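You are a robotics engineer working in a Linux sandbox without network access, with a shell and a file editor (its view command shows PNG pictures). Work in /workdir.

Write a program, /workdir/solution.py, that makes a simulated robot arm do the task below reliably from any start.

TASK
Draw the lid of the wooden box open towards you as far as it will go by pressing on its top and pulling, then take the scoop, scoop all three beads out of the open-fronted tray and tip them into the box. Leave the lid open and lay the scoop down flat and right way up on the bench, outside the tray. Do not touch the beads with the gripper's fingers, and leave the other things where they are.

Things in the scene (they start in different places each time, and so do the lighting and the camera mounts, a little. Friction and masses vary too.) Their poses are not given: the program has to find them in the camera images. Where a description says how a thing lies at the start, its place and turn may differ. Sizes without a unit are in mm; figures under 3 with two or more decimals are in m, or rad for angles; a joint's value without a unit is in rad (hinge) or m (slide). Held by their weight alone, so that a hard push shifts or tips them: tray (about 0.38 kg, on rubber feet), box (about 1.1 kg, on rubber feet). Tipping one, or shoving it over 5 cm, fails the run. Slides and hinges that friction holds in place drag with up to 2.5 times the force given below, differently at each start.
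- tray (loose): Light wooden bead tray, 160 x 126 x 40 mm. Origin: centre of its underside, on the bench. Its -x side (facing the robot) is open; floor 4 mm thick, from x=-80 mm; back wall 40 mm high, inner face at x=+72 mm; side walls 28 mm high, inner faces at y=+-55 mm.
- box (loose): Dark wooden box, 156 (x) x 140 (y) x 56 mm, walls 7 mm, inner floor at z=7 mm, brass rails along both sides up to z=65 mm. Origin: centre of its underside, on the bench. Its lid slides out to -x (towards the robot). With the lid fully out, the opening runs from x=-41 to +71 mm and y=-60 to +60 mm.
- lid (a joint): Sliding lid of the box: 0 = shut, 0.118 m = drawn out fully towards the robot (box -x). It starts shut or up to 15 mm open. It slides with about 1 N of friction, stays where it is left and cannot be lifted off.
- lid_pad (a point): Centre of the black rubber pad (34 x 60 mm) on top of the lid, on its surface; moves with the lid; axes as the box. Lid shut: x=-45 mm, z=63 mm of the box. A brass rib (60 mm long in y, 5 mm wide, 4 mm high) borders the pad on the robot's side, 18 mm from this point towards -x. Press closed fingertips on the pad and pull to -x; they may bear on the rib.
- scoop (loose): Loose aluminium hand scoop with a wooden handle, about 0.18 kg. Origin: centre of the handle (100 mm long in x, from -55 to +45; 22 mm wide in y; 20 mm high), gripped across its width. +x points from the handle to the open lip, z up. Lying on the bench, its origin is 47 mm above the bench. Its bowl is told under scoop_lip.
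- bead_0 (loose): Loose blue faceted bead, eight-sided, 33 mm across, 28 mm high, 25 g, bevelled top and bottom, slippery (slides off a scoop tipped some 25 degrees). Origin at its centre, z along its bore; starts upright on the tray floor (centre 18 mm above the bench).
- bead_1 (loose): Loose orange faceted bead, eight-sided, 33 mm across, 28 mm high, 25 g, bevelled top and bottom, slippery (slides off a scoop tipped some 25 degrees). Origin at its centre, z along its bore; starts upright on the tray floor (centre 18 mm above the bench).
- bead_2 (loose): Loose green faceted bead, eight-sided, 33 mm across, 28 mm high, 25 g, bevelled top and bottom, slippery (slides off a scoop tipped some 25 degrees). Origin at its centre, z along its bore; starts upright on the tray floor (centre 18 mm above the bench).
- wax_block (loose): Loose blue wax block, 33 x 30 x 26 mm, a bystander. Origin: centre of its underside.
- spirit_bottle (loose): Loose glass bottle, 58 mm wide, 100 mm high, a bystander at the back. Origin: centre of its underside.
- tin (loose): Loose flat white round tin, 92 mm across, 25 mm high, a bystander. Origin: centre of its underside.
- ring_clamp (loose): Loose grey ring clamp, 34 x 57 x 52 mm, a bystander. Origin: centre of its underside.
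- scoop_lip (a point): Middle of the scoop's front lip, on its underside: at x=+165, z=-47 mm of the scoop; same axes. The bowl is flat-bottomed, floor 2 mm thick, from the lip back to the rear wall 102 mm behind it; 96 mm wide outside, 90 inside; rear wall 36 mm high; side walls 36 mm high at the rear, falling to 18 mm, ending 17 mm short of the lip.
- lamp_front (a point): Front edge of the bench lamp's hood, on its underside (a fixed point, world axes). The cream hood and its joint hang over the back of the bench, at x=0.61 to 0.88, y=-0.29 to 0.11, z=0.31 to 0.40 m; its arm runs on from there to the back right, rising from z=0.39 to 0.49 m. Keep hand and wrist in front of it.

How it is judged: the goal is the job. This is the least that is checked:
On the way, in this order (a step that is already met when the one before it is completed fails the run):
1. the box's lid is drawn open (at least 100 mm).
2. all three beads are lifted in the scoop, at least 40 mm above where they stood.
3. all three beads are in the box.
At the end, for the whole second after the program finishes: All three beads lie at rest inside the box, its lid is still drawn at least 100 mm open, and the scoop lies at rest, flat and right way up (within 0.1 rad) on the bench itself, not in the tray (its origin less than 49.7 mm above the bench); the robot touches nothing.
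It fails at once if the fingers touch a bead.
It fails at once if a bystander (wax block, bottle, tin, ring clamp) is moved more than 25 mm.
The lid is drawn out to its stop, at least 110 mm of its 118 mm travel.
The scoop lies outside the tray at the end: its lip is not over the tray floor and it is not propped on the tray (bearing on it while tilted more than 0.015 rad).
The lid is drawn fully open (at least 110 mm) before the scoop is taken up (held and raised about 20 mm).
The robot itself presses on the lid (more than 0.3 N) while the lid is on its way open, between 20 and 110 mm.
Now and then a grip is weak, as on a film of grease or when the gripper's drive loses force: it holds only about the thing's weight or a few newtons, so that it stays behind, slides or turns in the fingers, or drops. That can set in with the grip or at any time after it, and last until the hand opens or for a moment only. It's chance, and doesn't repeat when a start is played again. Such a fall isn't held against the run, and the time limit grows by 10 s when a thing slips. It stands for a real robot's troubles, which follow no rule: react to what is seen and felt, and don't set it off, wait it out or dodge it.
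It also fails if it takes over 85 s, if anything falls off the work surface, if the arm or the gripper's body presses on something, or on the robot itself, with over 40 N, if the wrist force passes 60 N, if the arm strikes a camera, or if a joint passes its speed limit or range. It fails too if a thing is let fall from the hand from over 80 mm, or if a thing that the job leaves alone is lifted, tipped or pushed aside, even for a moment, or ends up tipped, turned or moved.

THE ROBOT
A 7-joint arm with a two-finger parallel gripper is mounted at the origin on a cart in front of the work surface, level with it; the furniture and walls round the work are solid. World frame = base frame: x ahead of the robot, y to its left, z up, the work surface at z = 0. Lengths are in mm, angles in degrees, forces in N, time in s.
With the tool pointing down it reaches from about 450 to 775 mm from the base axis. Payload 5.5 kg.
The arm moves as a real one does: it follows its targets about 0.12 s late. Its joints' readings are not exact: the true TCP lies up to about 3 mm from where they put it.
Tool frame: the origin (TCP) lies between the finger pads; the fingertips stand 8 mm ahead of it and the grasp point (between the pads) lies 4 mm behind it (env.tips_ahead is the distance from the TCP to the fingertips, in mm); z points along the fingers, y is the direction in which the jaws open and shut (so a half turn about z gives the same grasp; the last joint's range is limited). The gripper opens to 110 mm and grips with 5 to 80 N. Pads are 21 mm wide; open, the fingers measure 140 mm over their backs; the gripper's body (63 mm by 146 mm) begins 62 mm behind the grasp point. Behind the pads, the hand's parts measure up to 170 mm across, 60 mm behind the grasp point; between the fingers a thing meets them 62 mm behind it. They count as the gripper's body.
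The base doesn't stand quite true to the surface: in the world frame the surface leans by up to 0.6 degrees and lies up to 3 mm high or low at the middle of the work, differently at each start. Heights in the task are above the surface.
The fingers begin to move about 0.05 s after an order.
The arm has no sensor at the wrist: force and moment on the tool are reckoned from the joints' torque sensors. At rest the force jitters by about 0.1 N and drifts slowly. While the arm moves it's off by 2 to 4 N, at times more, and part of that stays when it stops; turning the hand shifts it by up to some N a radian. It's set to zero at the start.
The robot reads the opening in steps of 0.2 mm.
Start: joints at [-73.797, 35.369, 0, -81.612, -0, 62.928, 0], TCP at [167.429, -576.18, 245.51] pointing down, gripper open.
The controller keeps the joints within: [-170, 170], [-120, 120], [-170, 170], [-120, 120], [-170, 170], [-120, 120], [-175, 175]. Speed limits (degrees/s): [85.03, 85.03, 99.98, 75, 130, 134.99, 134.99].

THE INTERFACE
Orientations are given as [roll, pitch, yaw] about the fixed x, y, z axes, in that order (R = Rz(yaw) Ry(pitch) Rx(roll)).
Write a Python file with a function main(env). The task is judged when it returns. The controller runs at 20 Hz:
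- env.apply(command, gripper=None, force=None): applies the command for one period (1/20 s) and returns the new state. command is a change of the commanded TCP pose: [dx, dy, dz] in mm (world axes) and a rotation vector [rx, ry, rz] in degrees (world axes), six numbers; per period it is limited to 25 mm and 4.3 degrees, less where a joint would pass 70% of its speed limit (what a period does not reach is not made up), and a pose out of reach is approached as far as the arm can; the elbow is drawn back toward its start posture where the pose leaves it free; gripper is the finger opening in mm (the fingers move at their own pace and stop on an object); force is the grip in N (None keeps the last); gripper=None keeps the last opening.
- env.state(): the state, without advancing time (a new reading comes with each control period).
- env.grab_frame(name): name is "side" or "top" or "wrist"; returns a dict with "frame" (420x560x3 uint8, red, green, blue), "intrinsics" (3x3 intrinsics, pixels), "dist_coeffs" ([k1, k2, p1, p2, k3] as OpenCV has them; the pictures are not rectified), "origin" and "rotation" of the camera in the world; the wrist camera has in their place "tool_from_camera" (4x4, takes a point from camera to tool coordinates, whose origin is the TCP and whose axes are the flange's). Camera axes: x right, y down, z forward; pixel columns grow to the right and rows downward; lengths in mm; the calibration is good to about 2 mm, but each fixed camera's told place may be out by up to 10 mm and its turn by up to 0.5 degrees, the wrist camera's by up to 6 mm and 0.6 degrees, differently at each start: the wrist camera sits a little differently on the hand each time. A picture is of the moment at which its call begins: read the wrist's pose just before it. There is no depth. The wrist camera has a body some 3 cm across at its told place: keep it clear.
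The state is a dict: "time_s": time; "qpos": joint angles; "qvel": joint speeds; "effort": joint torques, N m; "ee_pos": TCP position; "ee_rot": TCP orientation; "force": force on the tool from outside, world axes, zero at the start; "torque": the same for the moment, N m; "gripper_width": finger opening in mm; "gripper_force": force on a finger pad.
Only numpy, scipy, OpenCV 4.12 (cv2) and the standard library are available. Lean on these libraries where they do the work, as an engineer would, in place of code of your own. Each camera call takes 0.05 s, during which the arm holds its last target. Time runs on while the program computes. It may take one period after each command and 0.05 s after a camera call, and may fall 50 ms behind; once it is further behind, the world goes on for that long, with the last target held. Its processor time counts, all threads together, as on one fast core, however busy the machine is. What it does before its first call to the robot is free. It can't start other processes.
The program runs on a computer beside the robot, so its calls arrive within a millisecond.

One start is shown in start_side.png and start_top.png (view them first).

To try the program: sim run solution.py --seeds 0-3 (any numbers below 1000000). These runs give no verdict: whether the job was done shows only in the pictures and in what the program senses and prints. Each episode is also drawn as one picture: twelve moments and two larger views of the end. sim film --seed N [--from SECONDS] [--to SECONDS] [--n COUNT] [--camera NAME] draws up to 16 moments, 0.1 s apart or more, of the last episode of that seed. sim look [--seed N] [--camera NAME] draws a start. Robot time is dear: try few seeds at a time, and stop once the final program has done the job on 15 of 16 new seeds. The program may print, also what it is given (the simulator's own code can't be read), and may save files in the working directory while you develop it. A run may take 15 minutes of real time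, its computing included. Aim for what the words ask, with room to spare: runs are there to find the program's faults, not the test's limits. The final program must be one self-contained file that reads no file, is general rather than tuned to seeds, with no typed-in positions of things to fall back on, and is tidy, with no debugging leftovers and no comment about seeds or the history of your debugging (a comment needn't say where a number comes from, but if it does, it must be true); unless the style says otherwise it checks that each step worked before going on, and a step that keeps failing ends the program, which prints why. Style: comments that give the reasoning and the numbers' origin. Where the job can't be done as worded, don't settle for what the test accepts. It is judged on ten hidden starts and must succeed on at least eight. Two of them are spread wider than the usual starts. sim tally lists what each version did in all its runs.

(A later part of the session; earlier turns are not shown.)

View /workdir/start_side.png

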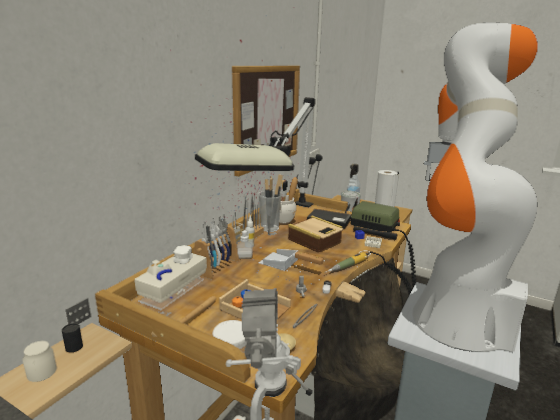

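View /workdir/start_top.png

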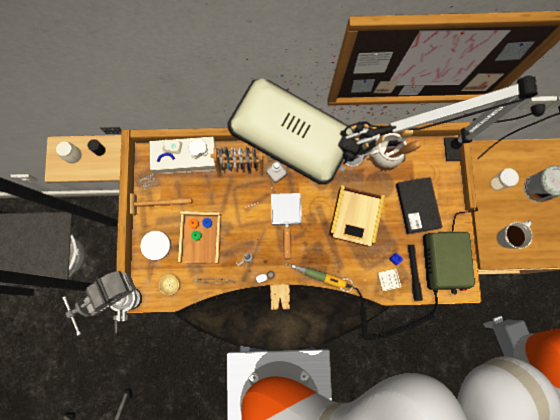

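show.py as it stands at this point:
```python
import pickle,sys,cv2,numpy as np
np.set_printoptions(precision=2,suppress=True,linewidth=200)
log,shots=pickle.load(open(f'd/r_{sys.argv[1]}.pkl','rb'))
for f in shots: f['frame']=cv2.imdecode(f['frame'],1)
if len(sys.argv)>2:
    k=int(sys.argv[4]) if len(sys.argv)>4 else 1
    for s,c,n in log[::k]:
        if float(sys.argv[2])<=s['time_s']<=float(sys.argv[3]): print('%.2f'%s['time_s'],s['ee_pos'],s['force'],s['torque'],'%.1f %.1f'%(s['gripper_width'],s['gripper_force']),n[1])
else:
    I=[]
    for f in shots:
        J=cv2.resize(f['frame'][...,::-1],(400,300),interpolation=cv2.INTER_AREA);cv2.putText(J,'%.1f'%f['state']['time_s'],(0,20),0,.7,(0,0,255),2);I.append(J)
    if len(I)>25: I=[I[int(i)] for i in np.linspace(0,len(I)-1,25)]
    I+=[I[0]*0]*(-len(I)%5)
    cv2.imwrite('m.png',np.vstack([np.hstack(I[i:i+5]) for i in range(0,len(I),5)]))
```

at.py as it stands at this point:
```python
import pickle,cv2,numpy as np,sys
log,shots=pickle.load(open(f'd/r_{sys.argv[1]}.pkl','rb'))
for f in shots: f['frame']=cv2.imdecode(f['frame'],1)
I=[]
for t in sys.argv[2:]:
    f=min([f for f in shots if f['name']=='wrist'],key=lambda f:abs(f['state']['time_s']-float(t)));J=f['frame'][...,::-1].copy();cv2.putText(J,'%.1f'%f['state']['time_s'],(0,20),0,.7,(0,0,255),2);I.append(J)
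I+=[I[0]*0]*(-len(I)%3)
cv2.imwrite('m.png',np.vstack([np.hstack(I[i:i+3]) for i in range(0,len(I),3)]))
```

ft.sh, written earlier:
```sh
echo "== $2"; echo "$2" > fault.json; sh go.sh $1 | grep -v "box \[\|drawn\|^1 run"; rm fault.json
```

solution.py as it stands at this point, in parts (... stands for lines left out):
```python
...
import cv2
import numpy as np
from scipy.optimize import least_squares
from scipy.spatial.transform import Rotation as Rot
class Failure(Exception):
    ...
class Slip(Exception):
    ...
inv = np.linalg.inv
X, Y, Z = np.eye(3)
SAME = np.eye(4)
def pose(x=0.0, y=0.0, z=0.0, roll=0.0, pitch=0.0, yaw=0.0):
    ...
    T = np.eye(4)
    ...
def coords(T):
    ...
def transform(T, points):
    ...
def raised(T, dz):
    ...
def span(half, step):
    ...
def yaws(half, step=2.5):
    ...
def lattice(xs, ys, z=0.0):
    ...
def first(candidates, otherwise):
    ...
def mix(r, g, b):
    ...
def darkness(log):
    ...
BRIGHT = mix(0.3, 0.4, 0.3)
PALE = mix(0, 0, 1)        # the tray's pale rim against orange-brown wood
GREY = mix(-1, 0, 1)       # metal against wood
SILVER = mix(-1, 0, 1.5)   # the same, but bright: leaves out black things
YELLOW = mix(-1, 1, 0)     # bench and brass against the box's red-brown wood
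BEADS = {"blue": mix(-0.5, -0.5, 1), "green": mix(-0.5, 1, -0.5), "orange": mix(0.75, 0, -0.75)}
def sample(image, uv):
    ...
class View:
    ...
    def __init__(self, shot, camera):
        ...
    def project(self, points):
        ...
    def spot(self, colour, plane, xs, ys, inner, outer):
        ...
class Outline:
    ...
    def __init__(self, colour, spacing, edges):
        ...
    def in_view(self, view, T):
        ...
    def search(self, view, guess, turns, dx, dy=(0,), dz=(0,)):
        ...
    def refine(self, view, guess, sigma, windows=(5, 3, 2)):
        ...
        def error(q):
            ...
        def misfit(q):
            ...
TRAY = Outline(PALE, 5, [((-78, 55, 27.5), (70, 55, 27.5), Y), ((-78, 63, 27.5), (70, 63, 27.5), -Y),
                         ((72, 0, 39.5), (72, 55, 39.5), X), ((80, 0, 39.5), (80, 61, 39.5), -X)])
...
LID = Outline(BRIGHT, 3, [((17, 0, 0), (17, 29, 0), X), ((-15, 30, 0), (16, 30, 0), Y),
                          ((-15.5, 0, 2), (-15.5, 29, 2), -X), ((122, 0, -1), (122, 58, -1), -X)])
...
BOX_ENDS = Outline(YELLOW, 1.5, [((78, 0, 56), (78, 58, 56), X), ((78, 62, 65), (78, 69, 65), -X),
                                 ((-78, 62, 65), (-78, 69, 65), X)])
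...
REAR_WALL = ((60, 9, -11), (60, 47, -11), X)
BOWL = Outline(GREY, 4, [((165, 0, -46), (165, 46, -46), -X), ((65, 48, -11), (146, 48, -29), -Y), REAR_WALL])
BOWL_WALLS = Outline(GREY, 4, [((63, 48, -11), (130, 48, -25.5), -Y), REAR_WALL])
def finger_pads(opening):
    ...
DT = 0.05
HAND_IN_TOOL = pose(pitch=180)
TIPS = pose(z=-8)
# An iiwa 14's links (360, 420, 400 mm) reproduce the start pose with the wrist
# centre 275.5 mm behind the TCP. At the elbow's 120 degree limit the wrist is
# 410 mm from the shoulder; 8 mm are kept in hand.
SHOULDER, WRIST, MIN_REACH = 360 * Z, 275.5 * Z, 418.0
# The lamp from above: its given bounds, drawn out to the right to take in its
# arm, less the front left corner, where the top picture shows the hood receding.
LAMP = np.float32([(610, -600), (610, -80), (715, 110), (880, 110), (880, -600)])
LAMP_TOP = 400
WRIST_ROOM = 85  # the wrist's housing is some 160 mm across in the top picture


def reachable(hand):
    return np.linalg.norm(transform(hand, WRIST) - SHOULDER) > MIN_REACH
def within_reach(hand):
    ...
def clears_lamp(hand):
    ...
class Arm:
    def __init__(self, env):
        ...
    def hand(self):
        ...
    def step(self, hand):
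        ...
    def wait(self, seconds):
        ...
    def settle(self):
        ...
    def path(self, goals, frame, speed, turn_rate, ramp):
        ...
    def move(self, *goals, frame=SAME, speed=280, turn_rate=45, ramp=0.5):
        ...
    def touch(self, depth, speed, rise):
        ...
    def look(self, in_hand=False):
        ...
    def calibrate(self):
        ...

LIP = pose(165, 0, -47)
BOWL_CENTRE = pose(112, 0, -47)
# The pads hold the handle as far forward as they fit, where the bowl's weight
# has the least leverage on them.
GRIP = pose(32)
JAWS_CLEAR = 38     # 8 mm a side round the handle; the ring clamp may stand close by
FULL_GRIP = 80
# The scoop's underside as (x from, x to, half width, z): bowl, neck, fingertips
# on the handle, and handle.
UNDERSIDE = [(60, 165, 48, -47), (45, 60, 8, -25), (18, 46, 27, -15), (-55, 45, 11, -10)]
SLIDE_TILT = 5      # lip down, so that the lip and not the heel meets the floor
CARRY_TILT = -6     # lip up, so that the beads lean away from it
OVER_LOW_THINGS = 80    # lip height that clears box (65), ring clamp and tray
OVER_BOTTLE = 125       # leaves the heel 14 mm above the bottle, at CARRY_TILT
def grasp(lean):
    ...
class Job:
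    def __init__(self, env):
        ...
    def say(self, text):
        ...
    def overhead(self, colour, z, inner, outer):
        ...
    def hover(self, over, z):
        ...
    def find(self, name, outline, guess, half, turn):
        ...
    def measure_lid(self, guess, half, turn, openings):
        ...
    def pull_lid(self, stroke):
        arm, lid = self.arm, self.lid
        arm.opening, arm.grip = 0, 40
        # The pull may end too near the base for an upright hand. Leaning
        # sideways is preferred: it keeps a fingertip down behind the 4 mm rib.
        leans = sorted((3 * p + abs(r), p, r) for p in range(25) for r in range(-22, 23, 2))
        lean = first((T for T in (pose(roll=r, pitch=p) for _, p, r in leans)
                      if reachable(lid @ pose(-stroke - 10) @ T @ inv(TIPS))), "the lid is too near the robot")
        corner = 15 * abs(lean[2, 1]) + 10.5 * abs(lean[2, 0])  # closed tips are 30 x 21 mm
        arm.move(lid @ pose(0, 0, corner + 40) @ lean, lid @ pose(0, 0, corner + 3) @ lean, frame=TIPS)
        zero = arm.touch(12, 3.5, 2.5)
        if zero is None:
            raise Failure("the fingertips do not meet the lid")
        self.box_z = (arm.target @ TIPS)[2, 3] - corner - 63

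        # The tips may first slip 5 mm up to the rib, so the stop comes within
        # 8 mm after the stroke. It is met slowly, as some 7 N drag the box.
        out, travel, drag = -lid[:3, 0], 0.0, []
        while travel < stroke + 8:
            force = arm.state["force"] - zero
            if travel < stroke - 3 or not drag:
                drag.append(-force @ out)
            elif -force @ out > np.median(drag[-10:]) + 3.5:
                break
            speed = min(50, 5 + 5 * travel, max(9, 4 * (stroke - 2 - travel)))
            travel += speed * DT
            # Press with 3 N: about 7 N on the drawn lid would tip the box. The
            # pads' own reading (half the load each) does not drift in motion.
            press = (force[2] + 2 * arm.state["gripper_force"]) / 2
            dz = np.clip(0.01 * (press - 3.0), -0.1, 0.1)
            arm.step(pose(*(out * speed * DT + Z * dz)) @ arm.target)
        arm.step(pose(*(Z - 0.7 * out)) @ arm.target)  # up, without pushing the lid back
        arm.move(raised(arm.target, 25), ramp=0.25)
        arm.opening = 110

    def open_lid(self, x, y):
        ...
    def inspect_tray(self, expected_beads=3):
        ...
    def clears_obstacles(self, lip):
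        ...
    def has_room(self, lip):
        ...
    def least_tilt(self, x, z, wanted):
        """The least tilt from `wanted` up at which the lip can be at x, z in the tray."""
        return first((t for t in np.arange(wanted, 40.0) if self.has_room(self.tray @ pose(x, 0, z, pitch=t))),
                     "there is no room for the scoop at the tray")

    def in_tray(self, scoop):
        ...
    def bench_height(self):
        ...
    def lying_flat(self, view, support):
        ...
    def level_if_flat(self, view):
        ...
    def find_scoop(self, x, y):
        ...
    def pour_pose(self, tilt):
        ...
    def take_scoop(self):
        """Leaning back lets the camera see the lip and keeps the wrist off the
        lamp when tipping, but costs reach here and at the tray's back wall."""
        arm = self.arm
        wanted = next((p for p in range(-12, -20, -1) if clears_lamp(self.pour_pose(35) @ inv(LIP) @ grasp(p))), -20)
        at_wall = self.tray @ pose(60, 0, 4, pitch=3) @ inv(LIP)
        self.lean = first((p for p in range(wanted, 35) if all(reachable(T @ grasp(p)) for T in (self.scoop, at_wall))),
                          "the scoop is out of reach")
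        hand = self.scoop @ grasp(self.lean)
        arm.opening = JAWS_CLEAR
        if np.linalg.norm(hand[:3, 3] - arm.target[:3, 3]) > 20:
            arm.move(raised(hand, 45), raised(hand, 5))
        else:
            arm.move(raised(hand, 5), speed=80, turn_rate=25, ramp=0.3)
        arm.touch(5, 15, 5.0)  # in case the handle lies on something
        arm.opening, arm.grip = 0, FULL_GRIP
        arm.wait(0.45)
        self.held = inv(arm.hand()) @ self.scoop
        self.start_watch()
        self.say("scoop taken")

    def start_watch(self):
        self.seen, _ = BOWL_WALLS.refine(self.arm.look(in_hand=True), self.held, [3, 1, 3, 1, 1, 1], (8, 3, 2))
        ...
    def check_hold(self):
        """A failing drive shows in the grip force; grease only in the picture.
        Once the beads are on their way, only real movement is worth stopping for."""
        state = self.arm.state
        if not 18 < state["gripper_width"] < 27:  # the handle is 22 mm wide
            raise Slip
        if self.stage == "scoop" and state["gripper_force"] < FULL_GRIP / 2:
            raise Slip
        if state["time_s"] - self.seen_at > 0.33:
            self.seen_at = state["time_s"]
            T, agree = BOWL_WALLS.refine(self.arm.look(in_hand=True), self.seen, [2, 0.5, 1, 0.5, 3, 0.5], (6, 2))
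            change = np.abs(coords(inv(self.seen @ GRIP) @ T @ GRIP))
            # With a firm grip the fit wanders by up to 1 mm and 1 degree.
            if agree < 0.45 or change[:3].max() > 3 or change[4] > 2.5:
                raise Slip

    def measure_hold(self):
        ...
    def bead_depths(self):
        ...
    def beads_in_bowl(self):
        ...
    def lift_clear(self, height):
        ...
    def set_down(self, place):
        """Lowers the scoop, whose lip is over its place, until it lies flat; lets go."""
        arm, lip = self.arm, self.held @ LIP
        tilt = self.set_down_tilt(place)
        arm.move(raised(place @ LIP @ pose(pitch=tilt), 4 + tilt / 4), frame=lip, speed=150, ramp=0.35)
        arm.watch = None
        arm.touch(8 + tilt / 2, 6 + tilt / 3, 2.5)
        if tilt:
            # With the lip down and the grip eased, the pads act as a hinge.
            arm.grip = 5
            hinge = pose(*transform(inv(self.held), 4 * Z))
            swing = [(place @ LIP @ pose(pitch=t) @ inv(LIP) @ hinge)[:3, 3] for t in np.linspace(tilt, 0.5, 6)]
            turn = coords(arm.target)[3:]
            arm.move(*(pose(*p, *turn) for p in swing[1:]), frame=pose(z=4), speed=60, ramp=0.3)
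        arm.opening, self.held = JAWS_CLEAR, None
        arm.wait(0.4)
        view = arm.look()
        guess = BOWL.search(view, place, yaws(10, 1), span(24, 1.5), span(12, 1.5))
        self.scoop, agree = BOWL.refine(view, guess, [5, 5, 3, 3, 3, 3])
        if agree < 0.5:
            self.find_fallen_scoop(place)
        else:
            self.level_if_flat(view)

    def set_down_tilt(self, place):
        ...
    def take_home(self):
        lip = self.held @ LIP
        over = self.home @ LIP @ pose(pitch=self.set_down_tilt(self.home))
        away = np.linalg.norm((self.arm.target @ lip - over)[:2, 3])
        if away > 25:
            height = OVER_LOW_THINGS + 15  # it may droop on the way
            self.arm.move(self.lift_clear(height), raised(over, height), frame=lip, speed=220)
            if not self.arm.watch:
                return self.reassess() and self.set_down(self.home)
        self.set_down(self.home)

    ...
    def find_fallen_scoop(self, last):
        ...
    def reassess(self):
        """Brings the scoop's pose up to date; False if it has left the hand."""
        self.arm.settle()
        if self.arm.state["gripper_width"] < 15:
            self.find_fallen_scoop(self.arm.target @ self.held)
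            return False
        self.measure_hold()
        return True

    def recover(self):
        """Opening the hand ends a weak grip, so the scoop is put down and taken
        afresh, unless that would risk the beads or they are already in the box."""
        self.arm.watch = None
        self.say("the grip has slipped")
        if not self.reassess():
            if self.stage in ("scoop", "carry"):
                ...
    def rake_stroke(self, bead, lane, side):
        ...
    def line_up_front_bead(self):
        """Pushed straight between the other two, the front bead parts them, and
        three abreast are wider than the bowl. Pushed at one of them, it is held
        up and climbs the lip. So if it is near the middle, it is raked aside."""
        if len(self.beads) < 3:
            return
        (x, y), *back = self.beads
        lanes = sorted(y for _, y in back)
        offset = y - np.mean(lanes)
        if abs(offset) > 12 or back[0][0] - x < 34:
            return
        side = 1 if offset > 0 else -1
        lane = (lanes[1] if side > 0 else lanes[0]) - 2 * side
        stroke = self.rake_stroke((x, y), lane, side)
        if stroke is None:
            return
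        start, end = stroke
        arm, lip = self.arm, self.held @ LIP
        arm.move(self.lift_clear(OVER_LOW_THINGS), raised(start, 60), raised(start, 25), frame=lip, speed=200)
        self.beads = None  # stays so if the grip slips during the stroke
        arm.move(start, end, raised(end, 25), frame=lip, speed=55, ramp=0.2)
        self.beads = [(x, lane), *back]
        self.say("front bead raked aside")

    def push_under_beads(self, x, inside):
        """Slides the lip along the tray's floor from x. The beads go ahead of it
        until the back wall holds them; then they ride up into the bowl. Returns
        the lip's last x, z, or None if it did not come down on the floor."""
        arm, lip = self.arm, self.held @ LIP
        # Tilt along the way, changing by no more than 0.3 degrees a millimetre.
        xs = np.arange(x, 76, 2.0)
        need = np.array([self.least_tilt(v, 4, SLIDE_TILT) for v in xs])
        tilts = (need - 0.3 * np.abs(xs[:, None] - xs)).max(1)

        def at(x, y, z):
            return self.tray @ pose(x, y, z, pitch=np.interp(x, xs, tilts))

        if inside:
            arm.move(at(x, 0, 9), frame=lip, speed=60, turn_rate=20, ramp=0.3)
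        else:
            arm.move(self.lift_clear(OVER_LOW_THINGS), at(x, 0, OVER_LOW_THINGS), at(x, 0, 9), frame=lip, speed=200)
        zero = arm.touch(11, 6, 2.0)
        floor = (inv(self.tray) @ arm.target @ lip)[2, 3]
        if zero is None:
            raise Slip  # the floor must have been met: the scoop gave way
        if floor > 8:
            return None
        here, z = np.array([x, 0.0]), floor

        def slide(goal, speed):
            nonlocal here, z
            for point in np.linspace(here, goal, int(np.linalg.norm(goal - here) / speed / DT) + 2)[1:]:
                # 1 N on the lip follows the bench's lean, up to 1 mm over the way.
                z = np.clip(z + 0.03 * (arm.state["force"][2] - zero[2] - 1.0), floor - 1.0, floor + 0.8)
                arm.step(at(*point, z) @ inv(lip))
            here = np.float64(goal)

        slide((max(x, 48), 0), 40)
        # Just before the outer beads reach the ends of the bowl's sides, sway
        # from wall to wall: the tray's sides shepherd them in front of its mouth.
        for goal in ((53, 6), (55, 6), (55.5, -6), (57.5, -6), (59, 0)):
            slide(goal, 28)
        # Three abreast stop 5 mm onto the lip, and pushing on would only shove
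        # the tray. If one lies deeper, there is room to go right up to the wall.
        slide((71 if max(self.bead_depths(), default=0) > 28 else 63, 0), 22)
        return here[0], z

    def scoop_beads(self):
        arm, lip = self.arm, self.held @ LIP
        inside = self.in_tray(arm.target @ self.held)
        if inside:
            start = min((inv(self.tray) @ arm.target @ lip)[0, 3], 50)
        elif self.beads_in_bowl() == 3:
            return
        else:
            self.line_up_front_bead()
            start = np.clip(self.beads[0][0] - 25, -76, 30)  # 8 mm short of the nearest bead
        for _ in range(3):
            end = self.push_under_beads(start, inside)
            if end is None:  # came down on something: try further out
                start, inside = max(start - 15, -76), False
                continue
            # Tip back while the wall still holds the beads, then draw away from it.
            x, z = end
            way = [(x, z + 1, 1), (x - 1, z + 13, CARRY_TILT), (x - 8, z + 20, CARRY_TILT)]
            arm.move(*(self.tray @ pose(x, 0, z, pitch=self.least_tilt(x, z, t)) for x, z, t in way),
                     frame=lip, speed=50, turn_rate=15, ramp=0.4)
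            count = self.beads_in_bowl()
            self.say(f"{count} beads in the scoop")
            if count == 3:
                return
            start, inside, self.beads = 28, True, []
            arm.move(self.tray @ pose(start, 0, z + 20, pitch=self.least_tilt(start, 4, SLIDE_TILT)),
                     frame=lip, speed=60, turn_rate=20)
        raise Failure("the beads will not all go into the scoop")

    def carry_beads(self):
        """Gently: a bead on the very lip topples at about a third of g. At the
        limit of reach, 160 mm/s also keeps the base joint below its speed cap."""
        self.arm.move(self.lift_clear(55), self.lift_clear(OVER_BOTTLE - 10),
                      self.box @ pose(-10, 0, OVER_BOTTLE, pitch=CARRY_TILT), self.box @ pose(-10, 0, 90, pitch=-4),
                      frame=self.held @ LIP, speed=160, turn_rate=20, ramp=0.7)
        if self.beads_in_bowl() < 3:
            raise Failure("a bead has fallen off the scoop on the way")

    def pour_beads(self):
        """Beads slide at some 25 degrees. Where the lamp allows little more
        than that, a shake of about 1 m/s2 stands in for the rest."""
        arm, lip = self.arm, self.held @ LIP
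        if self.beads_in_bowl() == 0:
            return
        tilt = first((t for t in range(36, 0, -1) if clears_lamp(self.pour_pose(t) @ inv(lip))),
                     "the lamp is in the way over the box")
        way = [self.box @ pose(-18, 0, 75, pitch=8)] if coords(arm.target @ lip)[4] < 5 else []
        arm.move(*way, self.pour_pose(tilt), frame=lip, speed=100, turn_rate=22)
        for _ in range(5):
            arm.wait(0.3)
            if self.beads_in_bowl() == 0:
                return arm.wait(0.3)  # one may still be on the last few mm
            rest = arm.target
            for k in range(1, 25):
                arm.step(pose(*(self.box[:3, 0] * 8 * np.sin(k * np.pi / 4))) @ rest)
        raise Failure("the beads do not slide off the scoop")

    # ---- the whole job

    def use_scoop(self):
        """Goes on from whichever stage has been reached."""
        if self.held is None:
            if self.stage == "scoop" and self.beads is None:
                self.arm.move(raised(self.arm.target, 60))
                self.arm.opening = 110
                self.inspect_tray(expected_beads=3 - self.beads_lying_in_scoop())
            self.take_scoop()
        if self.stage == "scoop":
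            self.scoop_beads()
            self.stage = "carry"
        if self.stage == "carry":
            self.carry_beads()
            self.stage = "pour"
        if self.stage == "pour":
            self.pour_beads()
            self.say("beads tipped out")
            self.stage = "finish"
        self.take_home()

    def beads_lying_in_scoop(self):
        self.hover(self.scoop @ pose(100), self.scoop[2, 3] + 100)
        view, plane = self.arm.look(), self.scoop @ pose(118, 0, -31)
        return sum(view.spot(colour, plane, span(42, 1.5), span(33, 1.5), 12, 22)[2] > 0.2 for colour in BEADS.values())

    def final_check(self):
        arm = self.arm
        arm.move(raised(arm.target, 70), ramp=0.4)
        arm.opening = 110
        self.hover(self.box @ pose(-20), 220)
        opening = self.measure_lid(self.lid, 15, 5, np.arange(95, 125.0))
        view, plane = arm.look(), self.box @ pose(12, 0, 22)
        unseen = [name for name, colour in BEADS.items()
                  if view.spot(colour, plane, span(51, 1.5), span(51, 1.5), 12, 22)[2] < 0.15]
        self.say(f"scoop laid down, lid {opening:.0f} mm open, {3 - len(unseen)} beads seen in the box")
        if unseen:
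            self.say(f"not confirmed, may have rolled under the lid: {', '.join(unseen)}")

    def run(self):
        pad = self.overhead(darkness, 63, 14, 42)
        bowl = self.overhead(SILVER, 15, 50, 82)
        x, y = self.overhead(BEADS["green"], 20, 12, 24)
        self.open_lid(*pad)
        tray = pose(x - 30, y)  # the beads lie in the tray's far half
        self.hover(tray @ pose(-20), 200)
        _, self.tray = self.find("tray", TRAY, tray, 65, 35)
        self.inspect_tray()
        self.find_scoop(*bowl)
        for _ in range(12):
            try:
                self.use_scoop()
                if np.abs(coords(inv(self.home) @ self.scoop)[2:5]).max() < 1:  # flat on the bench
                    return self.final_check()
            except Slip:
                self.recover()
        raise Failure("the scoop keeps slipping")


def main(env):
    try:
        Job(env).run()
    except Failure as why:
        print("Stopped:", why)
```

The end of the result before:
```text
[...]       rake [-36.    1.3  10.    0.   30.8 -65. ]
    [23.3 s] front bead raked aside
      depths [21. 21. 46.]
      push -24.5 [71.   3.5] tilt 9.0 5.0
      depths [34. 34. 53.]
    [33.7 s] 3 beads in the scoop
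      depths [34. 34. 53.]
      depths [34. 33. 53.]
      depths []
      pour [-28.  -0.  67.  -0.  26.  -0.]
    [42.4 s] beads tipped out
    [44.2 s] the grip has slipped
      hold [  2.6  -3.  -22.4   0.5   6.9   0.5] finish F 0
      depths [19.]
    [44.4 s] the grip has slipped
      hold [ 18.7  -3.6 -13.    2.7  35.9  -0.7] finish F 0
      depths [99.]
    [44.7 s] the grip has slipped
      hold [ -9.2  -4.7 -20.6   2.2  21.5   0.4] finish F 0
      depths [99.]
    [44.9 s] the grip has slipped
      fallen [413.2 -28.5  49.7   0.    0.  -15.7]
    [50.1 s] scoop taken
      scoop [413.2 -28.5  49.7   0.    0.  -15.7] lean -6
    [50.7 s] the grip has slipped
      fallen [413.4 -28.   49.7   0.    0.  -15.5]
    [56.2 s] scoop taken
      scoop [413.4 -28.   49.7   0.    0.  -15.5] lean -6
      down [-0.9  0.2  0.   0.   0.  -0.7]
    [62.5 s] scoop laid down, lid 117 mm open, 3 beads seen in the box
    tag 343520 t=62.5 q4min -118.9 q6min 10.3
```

```bash
cd /workdir; python3 show.py 343520 49.2 51.2; python3 at.py 343520 44.2 46.5 48 50.1 50.4 50.7
```

View /workdir/m.png

```text
49.24 [444.38 -37.28  50.76] [0.35 1.48 1.26] [-0.29  0.06  0.22] 38.0 0.0 wait
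49.29 [444.39 -37.27  50.75] [0.49 1.2  1.33] [-0.3   0.05  0.22] 38.0 0.0 wait
49.34 [444.39 -37.27  50.72] [0.37 1.46 1.64] [-0.31  0.06  0.23] 38.0 0.0 touch
49.39 [444.42 -37.27  50.46] [0.26 1.38 1.67] [-0.29  0.01  0.18] 38.0 0.0 touch
49.44 [444.42 -37.28  49.93] [0.18 0.88 1.59] [-0.21  0.02  0.09] 38.0 0.0 touch
49.49 [444.42 -37.26  49.28] [0.9  0.88 1.34] [-0.24  0.09  0.18] 38.0 0.0 touch
49.54 [444.41 -37.22  48.56] [0.93 1.02 1.57] [-0.29  0.09  0.23] 38.0 0.0 touch
49.59 [444.41 -37.26  47.83] [0.56 0.52 0.89] [-0.13  0.12  0.13] 38.0 0.0 touch
49.64 [444.4  -37.26  47.08] [0.81 0.08 1.24] [-0.13  0.13  0.12] 38.0 0.0 touch
49.69 [444.39 -37.27  46.35] [0.37 0.31 1.09] [-0.14  0.09  0.1 ] 38.0 0.0 wait
49.74 [444.37 -37.27  45.86] [0.71 0.74 1.31] [-0.25  0.06  0.16] 28.8 0.0 wait
49.79 [444.38 -37.29  45.65] [-1.99  1.28  9.6 ] [-0.37  0.3   0.15] 21.5 80.0 wait
49.84 [444.38 -37.31  45.62] [-2.39  0.76 12.14] [-0.52  0.35  0.1 ] 21.5 80.0 wait
49.89 [444.4  -37.3   45.61] [-2.75  0.56 12.53] [-0.52  0.37  0.11] 21.5 80.0 wait
49.94 [444.42 -37.31  45.6 ] [0.59 0.5  1.92] [-0.47  0.08  0.14] 21.8 60.0 wait
49.99 [444.4  -37.3   45.53] [0.09 0.55 1.94] [-0.44  0.13  0.13] 22.0 12.5 wait
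50.04 [444.39 -37.3   45.51] [0.04 0.68 1.93] [-0.42  0.13  0.15] 22.0 8.8 wait
50.09 [444.39 -37.29  45.5 ] [0.05 0.76 1.87] [-0.43  0.11  0.15] 22.0 8.4 wait
50.19 [444.39 -37.29  45.5 ] [0.37 0.69 1.54] [-0.43  0.1   0.15] 22.0 8.4 move
50.29 [444.39 -37.29  45.62] [0.55 1.18 0.87] [-0.44  0.06  0.2 ] 22.0 8.4 move
50.34 [444.38 -37.28  45.94] [0.23 1.74 0.04] [-0.38  0.02  0.2 ] 22.0 8.4 move
50.39 [444.32 -37.26  46.9 ] [-0.24  2.1  -0.76] [-0.36  0.04  0.21] 22.0 8.4 move
50.44 [444.28 -37.22  48.97] [ 0.21  2.   -1.96] [-0.19  0.1   0.17] 22.0 8.4 move
50.49 [444.26 -37.24  52.57] [ 0.25  1.92 -2.94] [-0.13  0.21  0.24] 22.0 8.4 move
50.54 [444.28 -37.25  57.92] [-1.34  1.01 -3.16] [ 0.06  0.05 -0.09] 22.0 8.4 move
50.64 [444.59 -37.29  70.14] [ 0.26  1.16 -0.75] [-0.15  0.16  0.18] 18.9 0.0 move
50.69 [444.45 -37.27  76.13] [ 0.17  0.24 -2.4 ] [0.05 0.22 0.06] 6.5 0.0 move
50.74 [444.5  -37.29  84.11] [-0.19  1.93  2.22] [-0.1   0.17  0.19] 2.4 0.0 settle
50.79 [444.8  -37.34  90.13] [0.56 1.75 2.57] [-0.08  0.21  0.24] 0.7 0.0 settle
50.84 [444.86 -37.37  93.01] [-0.02  2.07  1.76] [-0.24  0.11  0.21] 0.5 0.0 settle
50.89 [444.76 -37.37  94.18] [0.32 1.56 1.13] [-0.22  0.12  0.22] 0.5 0.0 settle
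50.94 [444.67 -37.37  94.62] [0.14 1.81 0.57] [-0.22  0.11  0.22] 0.5 0.0 settle
50.99 [444.62 -37.36  94.79] [0.03 1.9  0.41] [-0.22  0.14  0.23] 0.5 0.0 settle
51.04 [444.59 -37.35  94.86] [0.29 2.01 0.17] [-0.23  0.17  0.28] 0.5 0.0 move
51.09 [444.57 -37.34  94.98] [-0.04  1.83  0.  ] [-0.19  0.13  0.21] 0.5 0.0 move
51.14 [444.53 -37.32  95.43] [ 0.01  1.69 -0.37] [-0.22  0.12  0.2 ] 0.5 0.0 move
51.19 [444.49 -37.31  96.67] [-0.14  1.54 -1.42] [-0.14  0.12  0.15] 0.5 0.0 move
```

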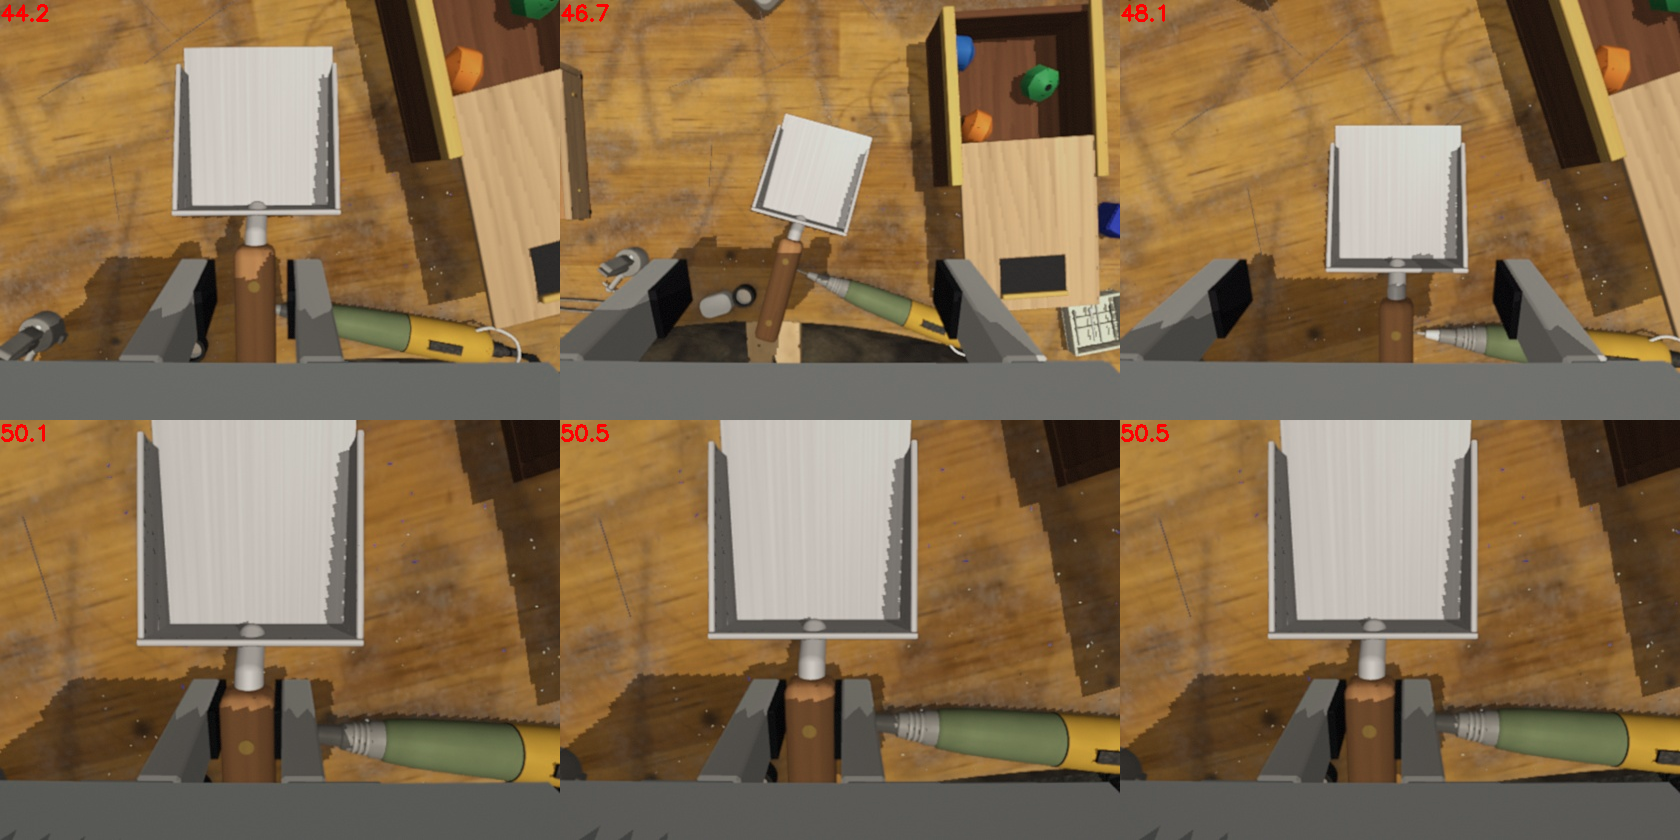

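```bash
cd /workdir; python3 - <<'E'
s=open('solution.py').read()
def rep(a,b):
    global s
    assert s.count(a)==1,a
    s=s.replace(a,b)
rep('''# arm, less the front left corner, where the top picture shows the hood receding.
LAMP = np.float32([(610, -600), (610, -80), (715, 110), (880, 110), (880, -600)])''','''# arm. The hood lies aslant, so the front corners are cut back, by a little less
# than the top picture shows to be free.
LAMP = np.float32([(660, -600), (660, -280), (628, -230), (628, -185), (610, -160),
                   (610, -80), (715, 110), (880, 110), (880, -600)])''')
rep('''        # The pull may end too near the base for an upright hand. Leaning
        # sideways is preferred: it keeps a fingertip down behind the 4 mm rib.
        leans = sorted((3 * p + abs(r), p, r) for p in range(25) for r in range(-22, 23, 2))
        lean = first((T for T in (pose(roll=r, pitch=p) for _, p, r in leans)
                      if reachable(lid @ pose(-stroke - 10) @ T @ inv(TIPS))), "the lid is too near the robot")
''','''        # For an upright hand the pull may begin too near the lamp or end too near
        # the base. Leaning out is the last resort: it lifts the tips over the rib.
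        leans = sorted((max(3 * p, -p) + abs(r), p, r) for p in range(-15, 25) for r in range(-22, 23, 2))
        lean = first((T for T in (pose(roll=r, pitch=p) for _, p, r in leans)
                      if clears_lamp(lid @ T @ inv(TIPS)) and reachable(lid @ pose(-stroke - 10) @ T @ inv(TIPS))),
                     "there is no room for the hand at the lid")
''')
rep("arm.move(raised(arm.target, 25), ramp=0.25)","arm.move(raised(arm.target, 35), ramp=0.25)")
rep('''        """The least tilt from `wanted` up at which the lip can be at x, z in the tray."""
        return first((t for t in np.arange(wanted, 40.0) if self''','''        """The least tilt from `wanted` up at which the lip can be at x, z in the
        tray. Only the lamp can call for less, and then 2 degrees are kept."""
        tilts = np.r_[np.arange(wanted, 40), np.arange(wanted - 1, 1, -1)]
        return first((t for t in tilts if self''')
rep('''        arm.opening, arm.grip = 0, FULL_GRIP
        arm.wait(0.45)
        self.held = inv(arm.hand()) @ self.scoop
        self.start_watch()
        self.say("scoop taken")

    def start_watch(self):
''','''        arm.settle()
        arm.opening, arm.grip = 0, FULL_GRIP
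        arm.wait(0.4)
        self.held = inv(arm.hand()) @ self.scoop
        if not 18 < arm.state["gripper_width"] < 27:  # the handle is 22 mm wide
            raise Slip
        if arm.state["gripper_force"] < WEAK_GRIP:
            self.say("the grip is weak")
            return self.let_go(self.scoop)
        self.start_watch()
        self.say("scoop taken")

    def start_watch(self):
''')
rep('''        if not 18 < state["gripper_width"] < 27:  # the handle is 22 mm wide
            raise Slip
        if self.stage == "scoop" and state["gripper_force"] < FULL_GRIP / 2:
            raise Slip
''','''        if state["gripper_force"] < (WEAK_GRIP if self.stage == "scoop" else NO_GRIP):
            raise Slip
''')
rep("FULL_GRIP = 80\n","FULL_GRIP, WEAK_GRIP, NO_GRIP = 80, 40, 1\n")
rep('''        if self.arm.state["gripper_width"] < 15:''','''        if self.arm.state["gripper_force"] < NO_GRIP:''')
rep('''        self.arm.settle()
        if self.arm.state''','''        self.arm.settle()
        self.arm.wait(0.1)  # empty fingers need this long to shut
        if self.arm.state''')
rep('''        if tilt:
''','''        if tilt > 1.5:
''')
rep('''        arm.opening, self.held = JAWS_CLEAR, None
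        arm.wait(0.4)
''','''        self.let_go(place)

    def let_go(self, place):
        """Opens the fingers and sees how the scoop has come to lie."""
        arm = self.arm
        arm.opening, self.held = JAWS_CLEAR, None
        arm.wait(0.3)
''')
rep('''            if not self.arm.watch:
                return self.reassess() and self.set_down(self.home)
''','''            if not self.arm.watch and not self.reassess():
                return
''')
rep('''raised(start, 60), raised(start, 25), frame''','''raised(start, 60), raised(start, 35), frame''')
rep('''        if inside:
            arm.move(at(x, 0, 9), frame=lip, speed=60, turn_rate=20, ramp=0.3)
        else:
            arm.move(self.lift_clear(OVER_LOW_THINGS), at(x, 0, OVER_LOW_THINGS), at(x, 0, 9), frame=lip, speed=200)
''','''        if not inside:  # arrives and is checked above the walls before it goes between them
            arm.move(self.lift_clear(OVER_LOW_THINGS), at(x, 0, OVER_LOW_THINGS), at(x, 0, 45), frame=lip, speed=200)
        arm.move(at(x, 0, 9), frame=lip, speed=100, turn_rate=20, ramp=0.25)
''')
rep('''        if self.beads_in_bowl() < 3:
            raise Failure("a bead has fallen off the scoop on the way")
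''','''        return self.beads_in_bowl() == 3
''')
rep('''keeps the base joint below its speed cap."""''','''keeps the base joint below its speed cap.
        Returns whether all three have arrived over the box."""''')
rep('''        arm.move(*way, self.pour_pose(tilt)''','''        arm.move(self.lift_clear(66), *way, self.pour_pose(tilt)''')
a=s.index("    def use_scoop");b=s.index("    def beads_lying_in_scoop")
s=s[:a]+'''    def advance(self):
        """Does the next step, whichever stage has been reached."""
        if self.held is None:
            if self.stage == "scoop" and self.beads is None:
                self.arm.move(raised(self.arm.target, 60))
                self.arm.opening = 110
                self.inspect_tray(expected_beads=3 - self.beads_lying_in_scoop())
            self.take_scoop()
        elif self.stage == "scoop":
            self.scoop_beads()
            self.stage = "carry"
        elif self.stage == "carry":
            self.stage = "pour" if self.carry_beads() else "scoop"
            if self.stage == "scoop":
                self.say("a bead has fallen off on the way")
                self.beads = None
                self.take_home()
        elif self.stage == "pour":
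            self.pour_beads()
            self.say("beads tipped out")
            self.stage = "finish"
        else:
            self.take_home()

    def finished(self):
        """Poured, and the scoop let go of and seen to lie flat on the bench."""
        return (self.stage == "finish" and self.held is None
                and np.abs(coords(inv(self.home) @ self.scoop)[2:5]).max() < 1)

'''+s[b:]
rep('''        for _ in range(12):
            try:
                self.use_scoop()
                if np.abs(coords(inv(self.home) @ self.scoop)[2:5]).max() < 1:  # flat on the bench
                    return self.final_check()
            except Slip:
                self.recover()
''','''        for _ in range(20):  # five steps, if nothing goes wrong
            try:
                self.advance()
            except Slip:
                self.recover()
            if self.finished():
                return self.final_check()
''')
rep('''        arm.move(raised(arm.target, 70), ramp=0.4)
''','''        arm.move(raised(arm.target, max(115 - arm.target[2, 3], 0)), ramp=0.4)
''')
open('solution.py','w').write(s)
t=open('tail.py').read()
t=t.replace("def main(env)","_wrap('pull_lid',lambda j,r,*a:print('  lean',coords(j.arm.target)[3:5]))\ndef main(env)")
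open('tail.py','w').write(t)
E
python3 - <<'E'
import sys; sys.path.insert(0,'/workdir')
from solution import *
import pickle
R=[]
for f in pickle.load(open('/workdir/d/tops.pkl','rb')):
    v=View(f,pose(*f['origin'],*f['rotation'])); xs=np.arange(380,700,3.); row=[]
    for c,z,i,o in ((darkness,63,14,42),(SILVER,15,50,82),(BEADS['green'],20,12,24)):
        x,y,k=v.spot(c,pose(z=z),xs,span(420,3),i,o)
        g=90
        k2=max(v.spot(c,pose(z=z),xs,ys,i,o)[2] for ys in (np.arange(-420,y-g,3.),np.arange(y+g,421,3.)) if len(ys)>2)
        row+=[k,k2,k-k2]
    R.append(row)
print(np.min(R,0).round(2),np.max(R,0).round(2))
E
sh ft.sh 2 '["carry_beads",2.0,99,5,0]'; sh ft.sh 4 '["pour_beads",1.2,0.6,0,0]'; sh ft.sh 14 '["push_under_beads",1.6,0.6,0,0]'
```

```text
[0.54 0.32 0.14 1.35 1.   0.06 0.52 0.06 0.44] [1.66 0.76 1.07 1.78 1.39 0.66 0.94 0.13 0.86]
== ["carry_beads",2.0,99,5,0]
seed 2: ran (45.15 s, 0.2 s of it while the program computed)
  : {'wrist_N': 6.55, 'joint_speed': 0.59}
      lean [-16.   0.]
    [12.8 s] lid is 118 mm open
      tray [ 526.5 -213.5   -0.6  -13.1] beads [  2.  -18.   45.5 -22.5  45.5  19.5] obst 4908 [-138.5   60.    52. ]
    [19.9 s] scoop taken
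      scoop [455.   11.9  46.9   0.    0.   10.5] lean -12
      depths []
      depths [52. 21. 20.]
      push -23.0 [71.   2.6] tilt 11 5
      depths [62. 34. 33.]
    [31.6 s] 3 beads in the scoop
    [34.0 s] the grip has slipped
      hold [-4.6 -0.2  2.2 -0.1 49.5  0.2] carry F 5
      depths [99.]
      hold [-4.7 -0.4  2.2  0.2 49.6  0.1] scoop F 5
      down [ 4.9  0.3  0.   0.   0.  -0.3]
    Stopped: not all the beads are in the tray or the scoop
    tag 315970 t=43.9 q4min -119.0 q6min 6.2
== ["pour_beads",1.2,0.6,0,0]
seed 4: ran (62.44 s, 0.49 s of it while the program computed)
  : {'wrist_N': 6.88, 'joint_speed': 0.58}
      lean [0. 0.]
    [11.9 s] lid is 117 mm open
      tray [ 540.9 -234.8    3.9   -5.8] beads [  2.    9.   45.5 -22.5  53.   19.5] obst 3084 [-179.   60.   52.]
    [19.4 s] scoop taken
      scoop [471.3  35.8  50.7   0.    0.   14.4] lean -12
      depths []
      rake [-34.5   1.7  10.    0.   28.7  65. ]
    [19.6 s] the grip has slipped
      hold [-0.6 -0.3  1.5  0.2  0.9  0.1] scoop F 24
      depths []
      down [ 0.3  1.   0.   0.   0.  -0.6]
    [23.0 s] scoop taken
      scoop [471.4  36.8  50.7   0.    0.   13.8] lean -12
      depths []
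      rake [-34.5   1.7  10.    0.   28.7  65. ]
    [28.2 s] front bead raked aside
      depths [21. 18. 44.]
      push -23.0 [71.   4.4] tilt 6 5
      depths [34. 31. 54.]
    [39.1 s] 3 beads in the scoop
      depths [34. 31. 54.]
      depths [34. 31. 54.]
    [45.8 s] the grip has slipped
      fallen [358.5 238.5 113.4   0.6  -0.6   1.2]
    [51.2 s] scoop taken
      scoop [358.5 238.5 113.4   0.6  -0.6   1.2] lean -9
      depths [51.]
      depths []
      pour [-28.   0.  67.   0.  36.   0.]
    [54.6 s] beads tipped out
      down [ 0.7  0.5  0.   0.   0.  -0.4]
    [61.1 s] scoop laid down, lid 117 mm open, 3 beads seen in the box
    tag 340517 t=61.1 q4min -119.0 q6min 9.0
== ["push_under_beads",1.6,0.6,0,0]
seed 14: ran (37.73 s, 0.43 s of it while the program computed)
  : {'wrist_N': 7.84, 'joint_speed': 0.6}
      lean [0. 0.]
    [11.0 s] lid is 119 mm open
      tray [542.9 190.3   0.4  -1.6] beads [  3.5  -1.5  48.5 -24.   51.5  24. ] obst 852 [-156.5   60.    52. ]
    [17.8 s] scoop taken
      scoop [435.7 -18.1  47.8   0.    0.    5.7] lean -11
      depths []
      rake [-33.    5.8  10.   -0.   34.6 -65. ]
    [23.4 s] front bead raked aside
    [25.1 s] the grip has slipped
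      fallen [315.3 258.   19.5   1.  -23.    0.8]
      tray [543.2 189.6   0.3  -1.3] beads [  9.5 -18.   48.5 -24.   51.5  24. ] obst 7324 [-84.5  60.   52. ]
    [34.4 s] the grip is weak
      scoop [315.2 258.1  18.3   0.2 -23.2   1. ] lean 20
    [36.4 s] scoop taken
      scoop [315.2 258.1  18.3   0.2 -23.2   1. ] lean 19
      depths []
    Stopped: there is no room for the scoop at the tray
    tag 299872 t=36.4 q4min -118.9 q6min 11.3
```

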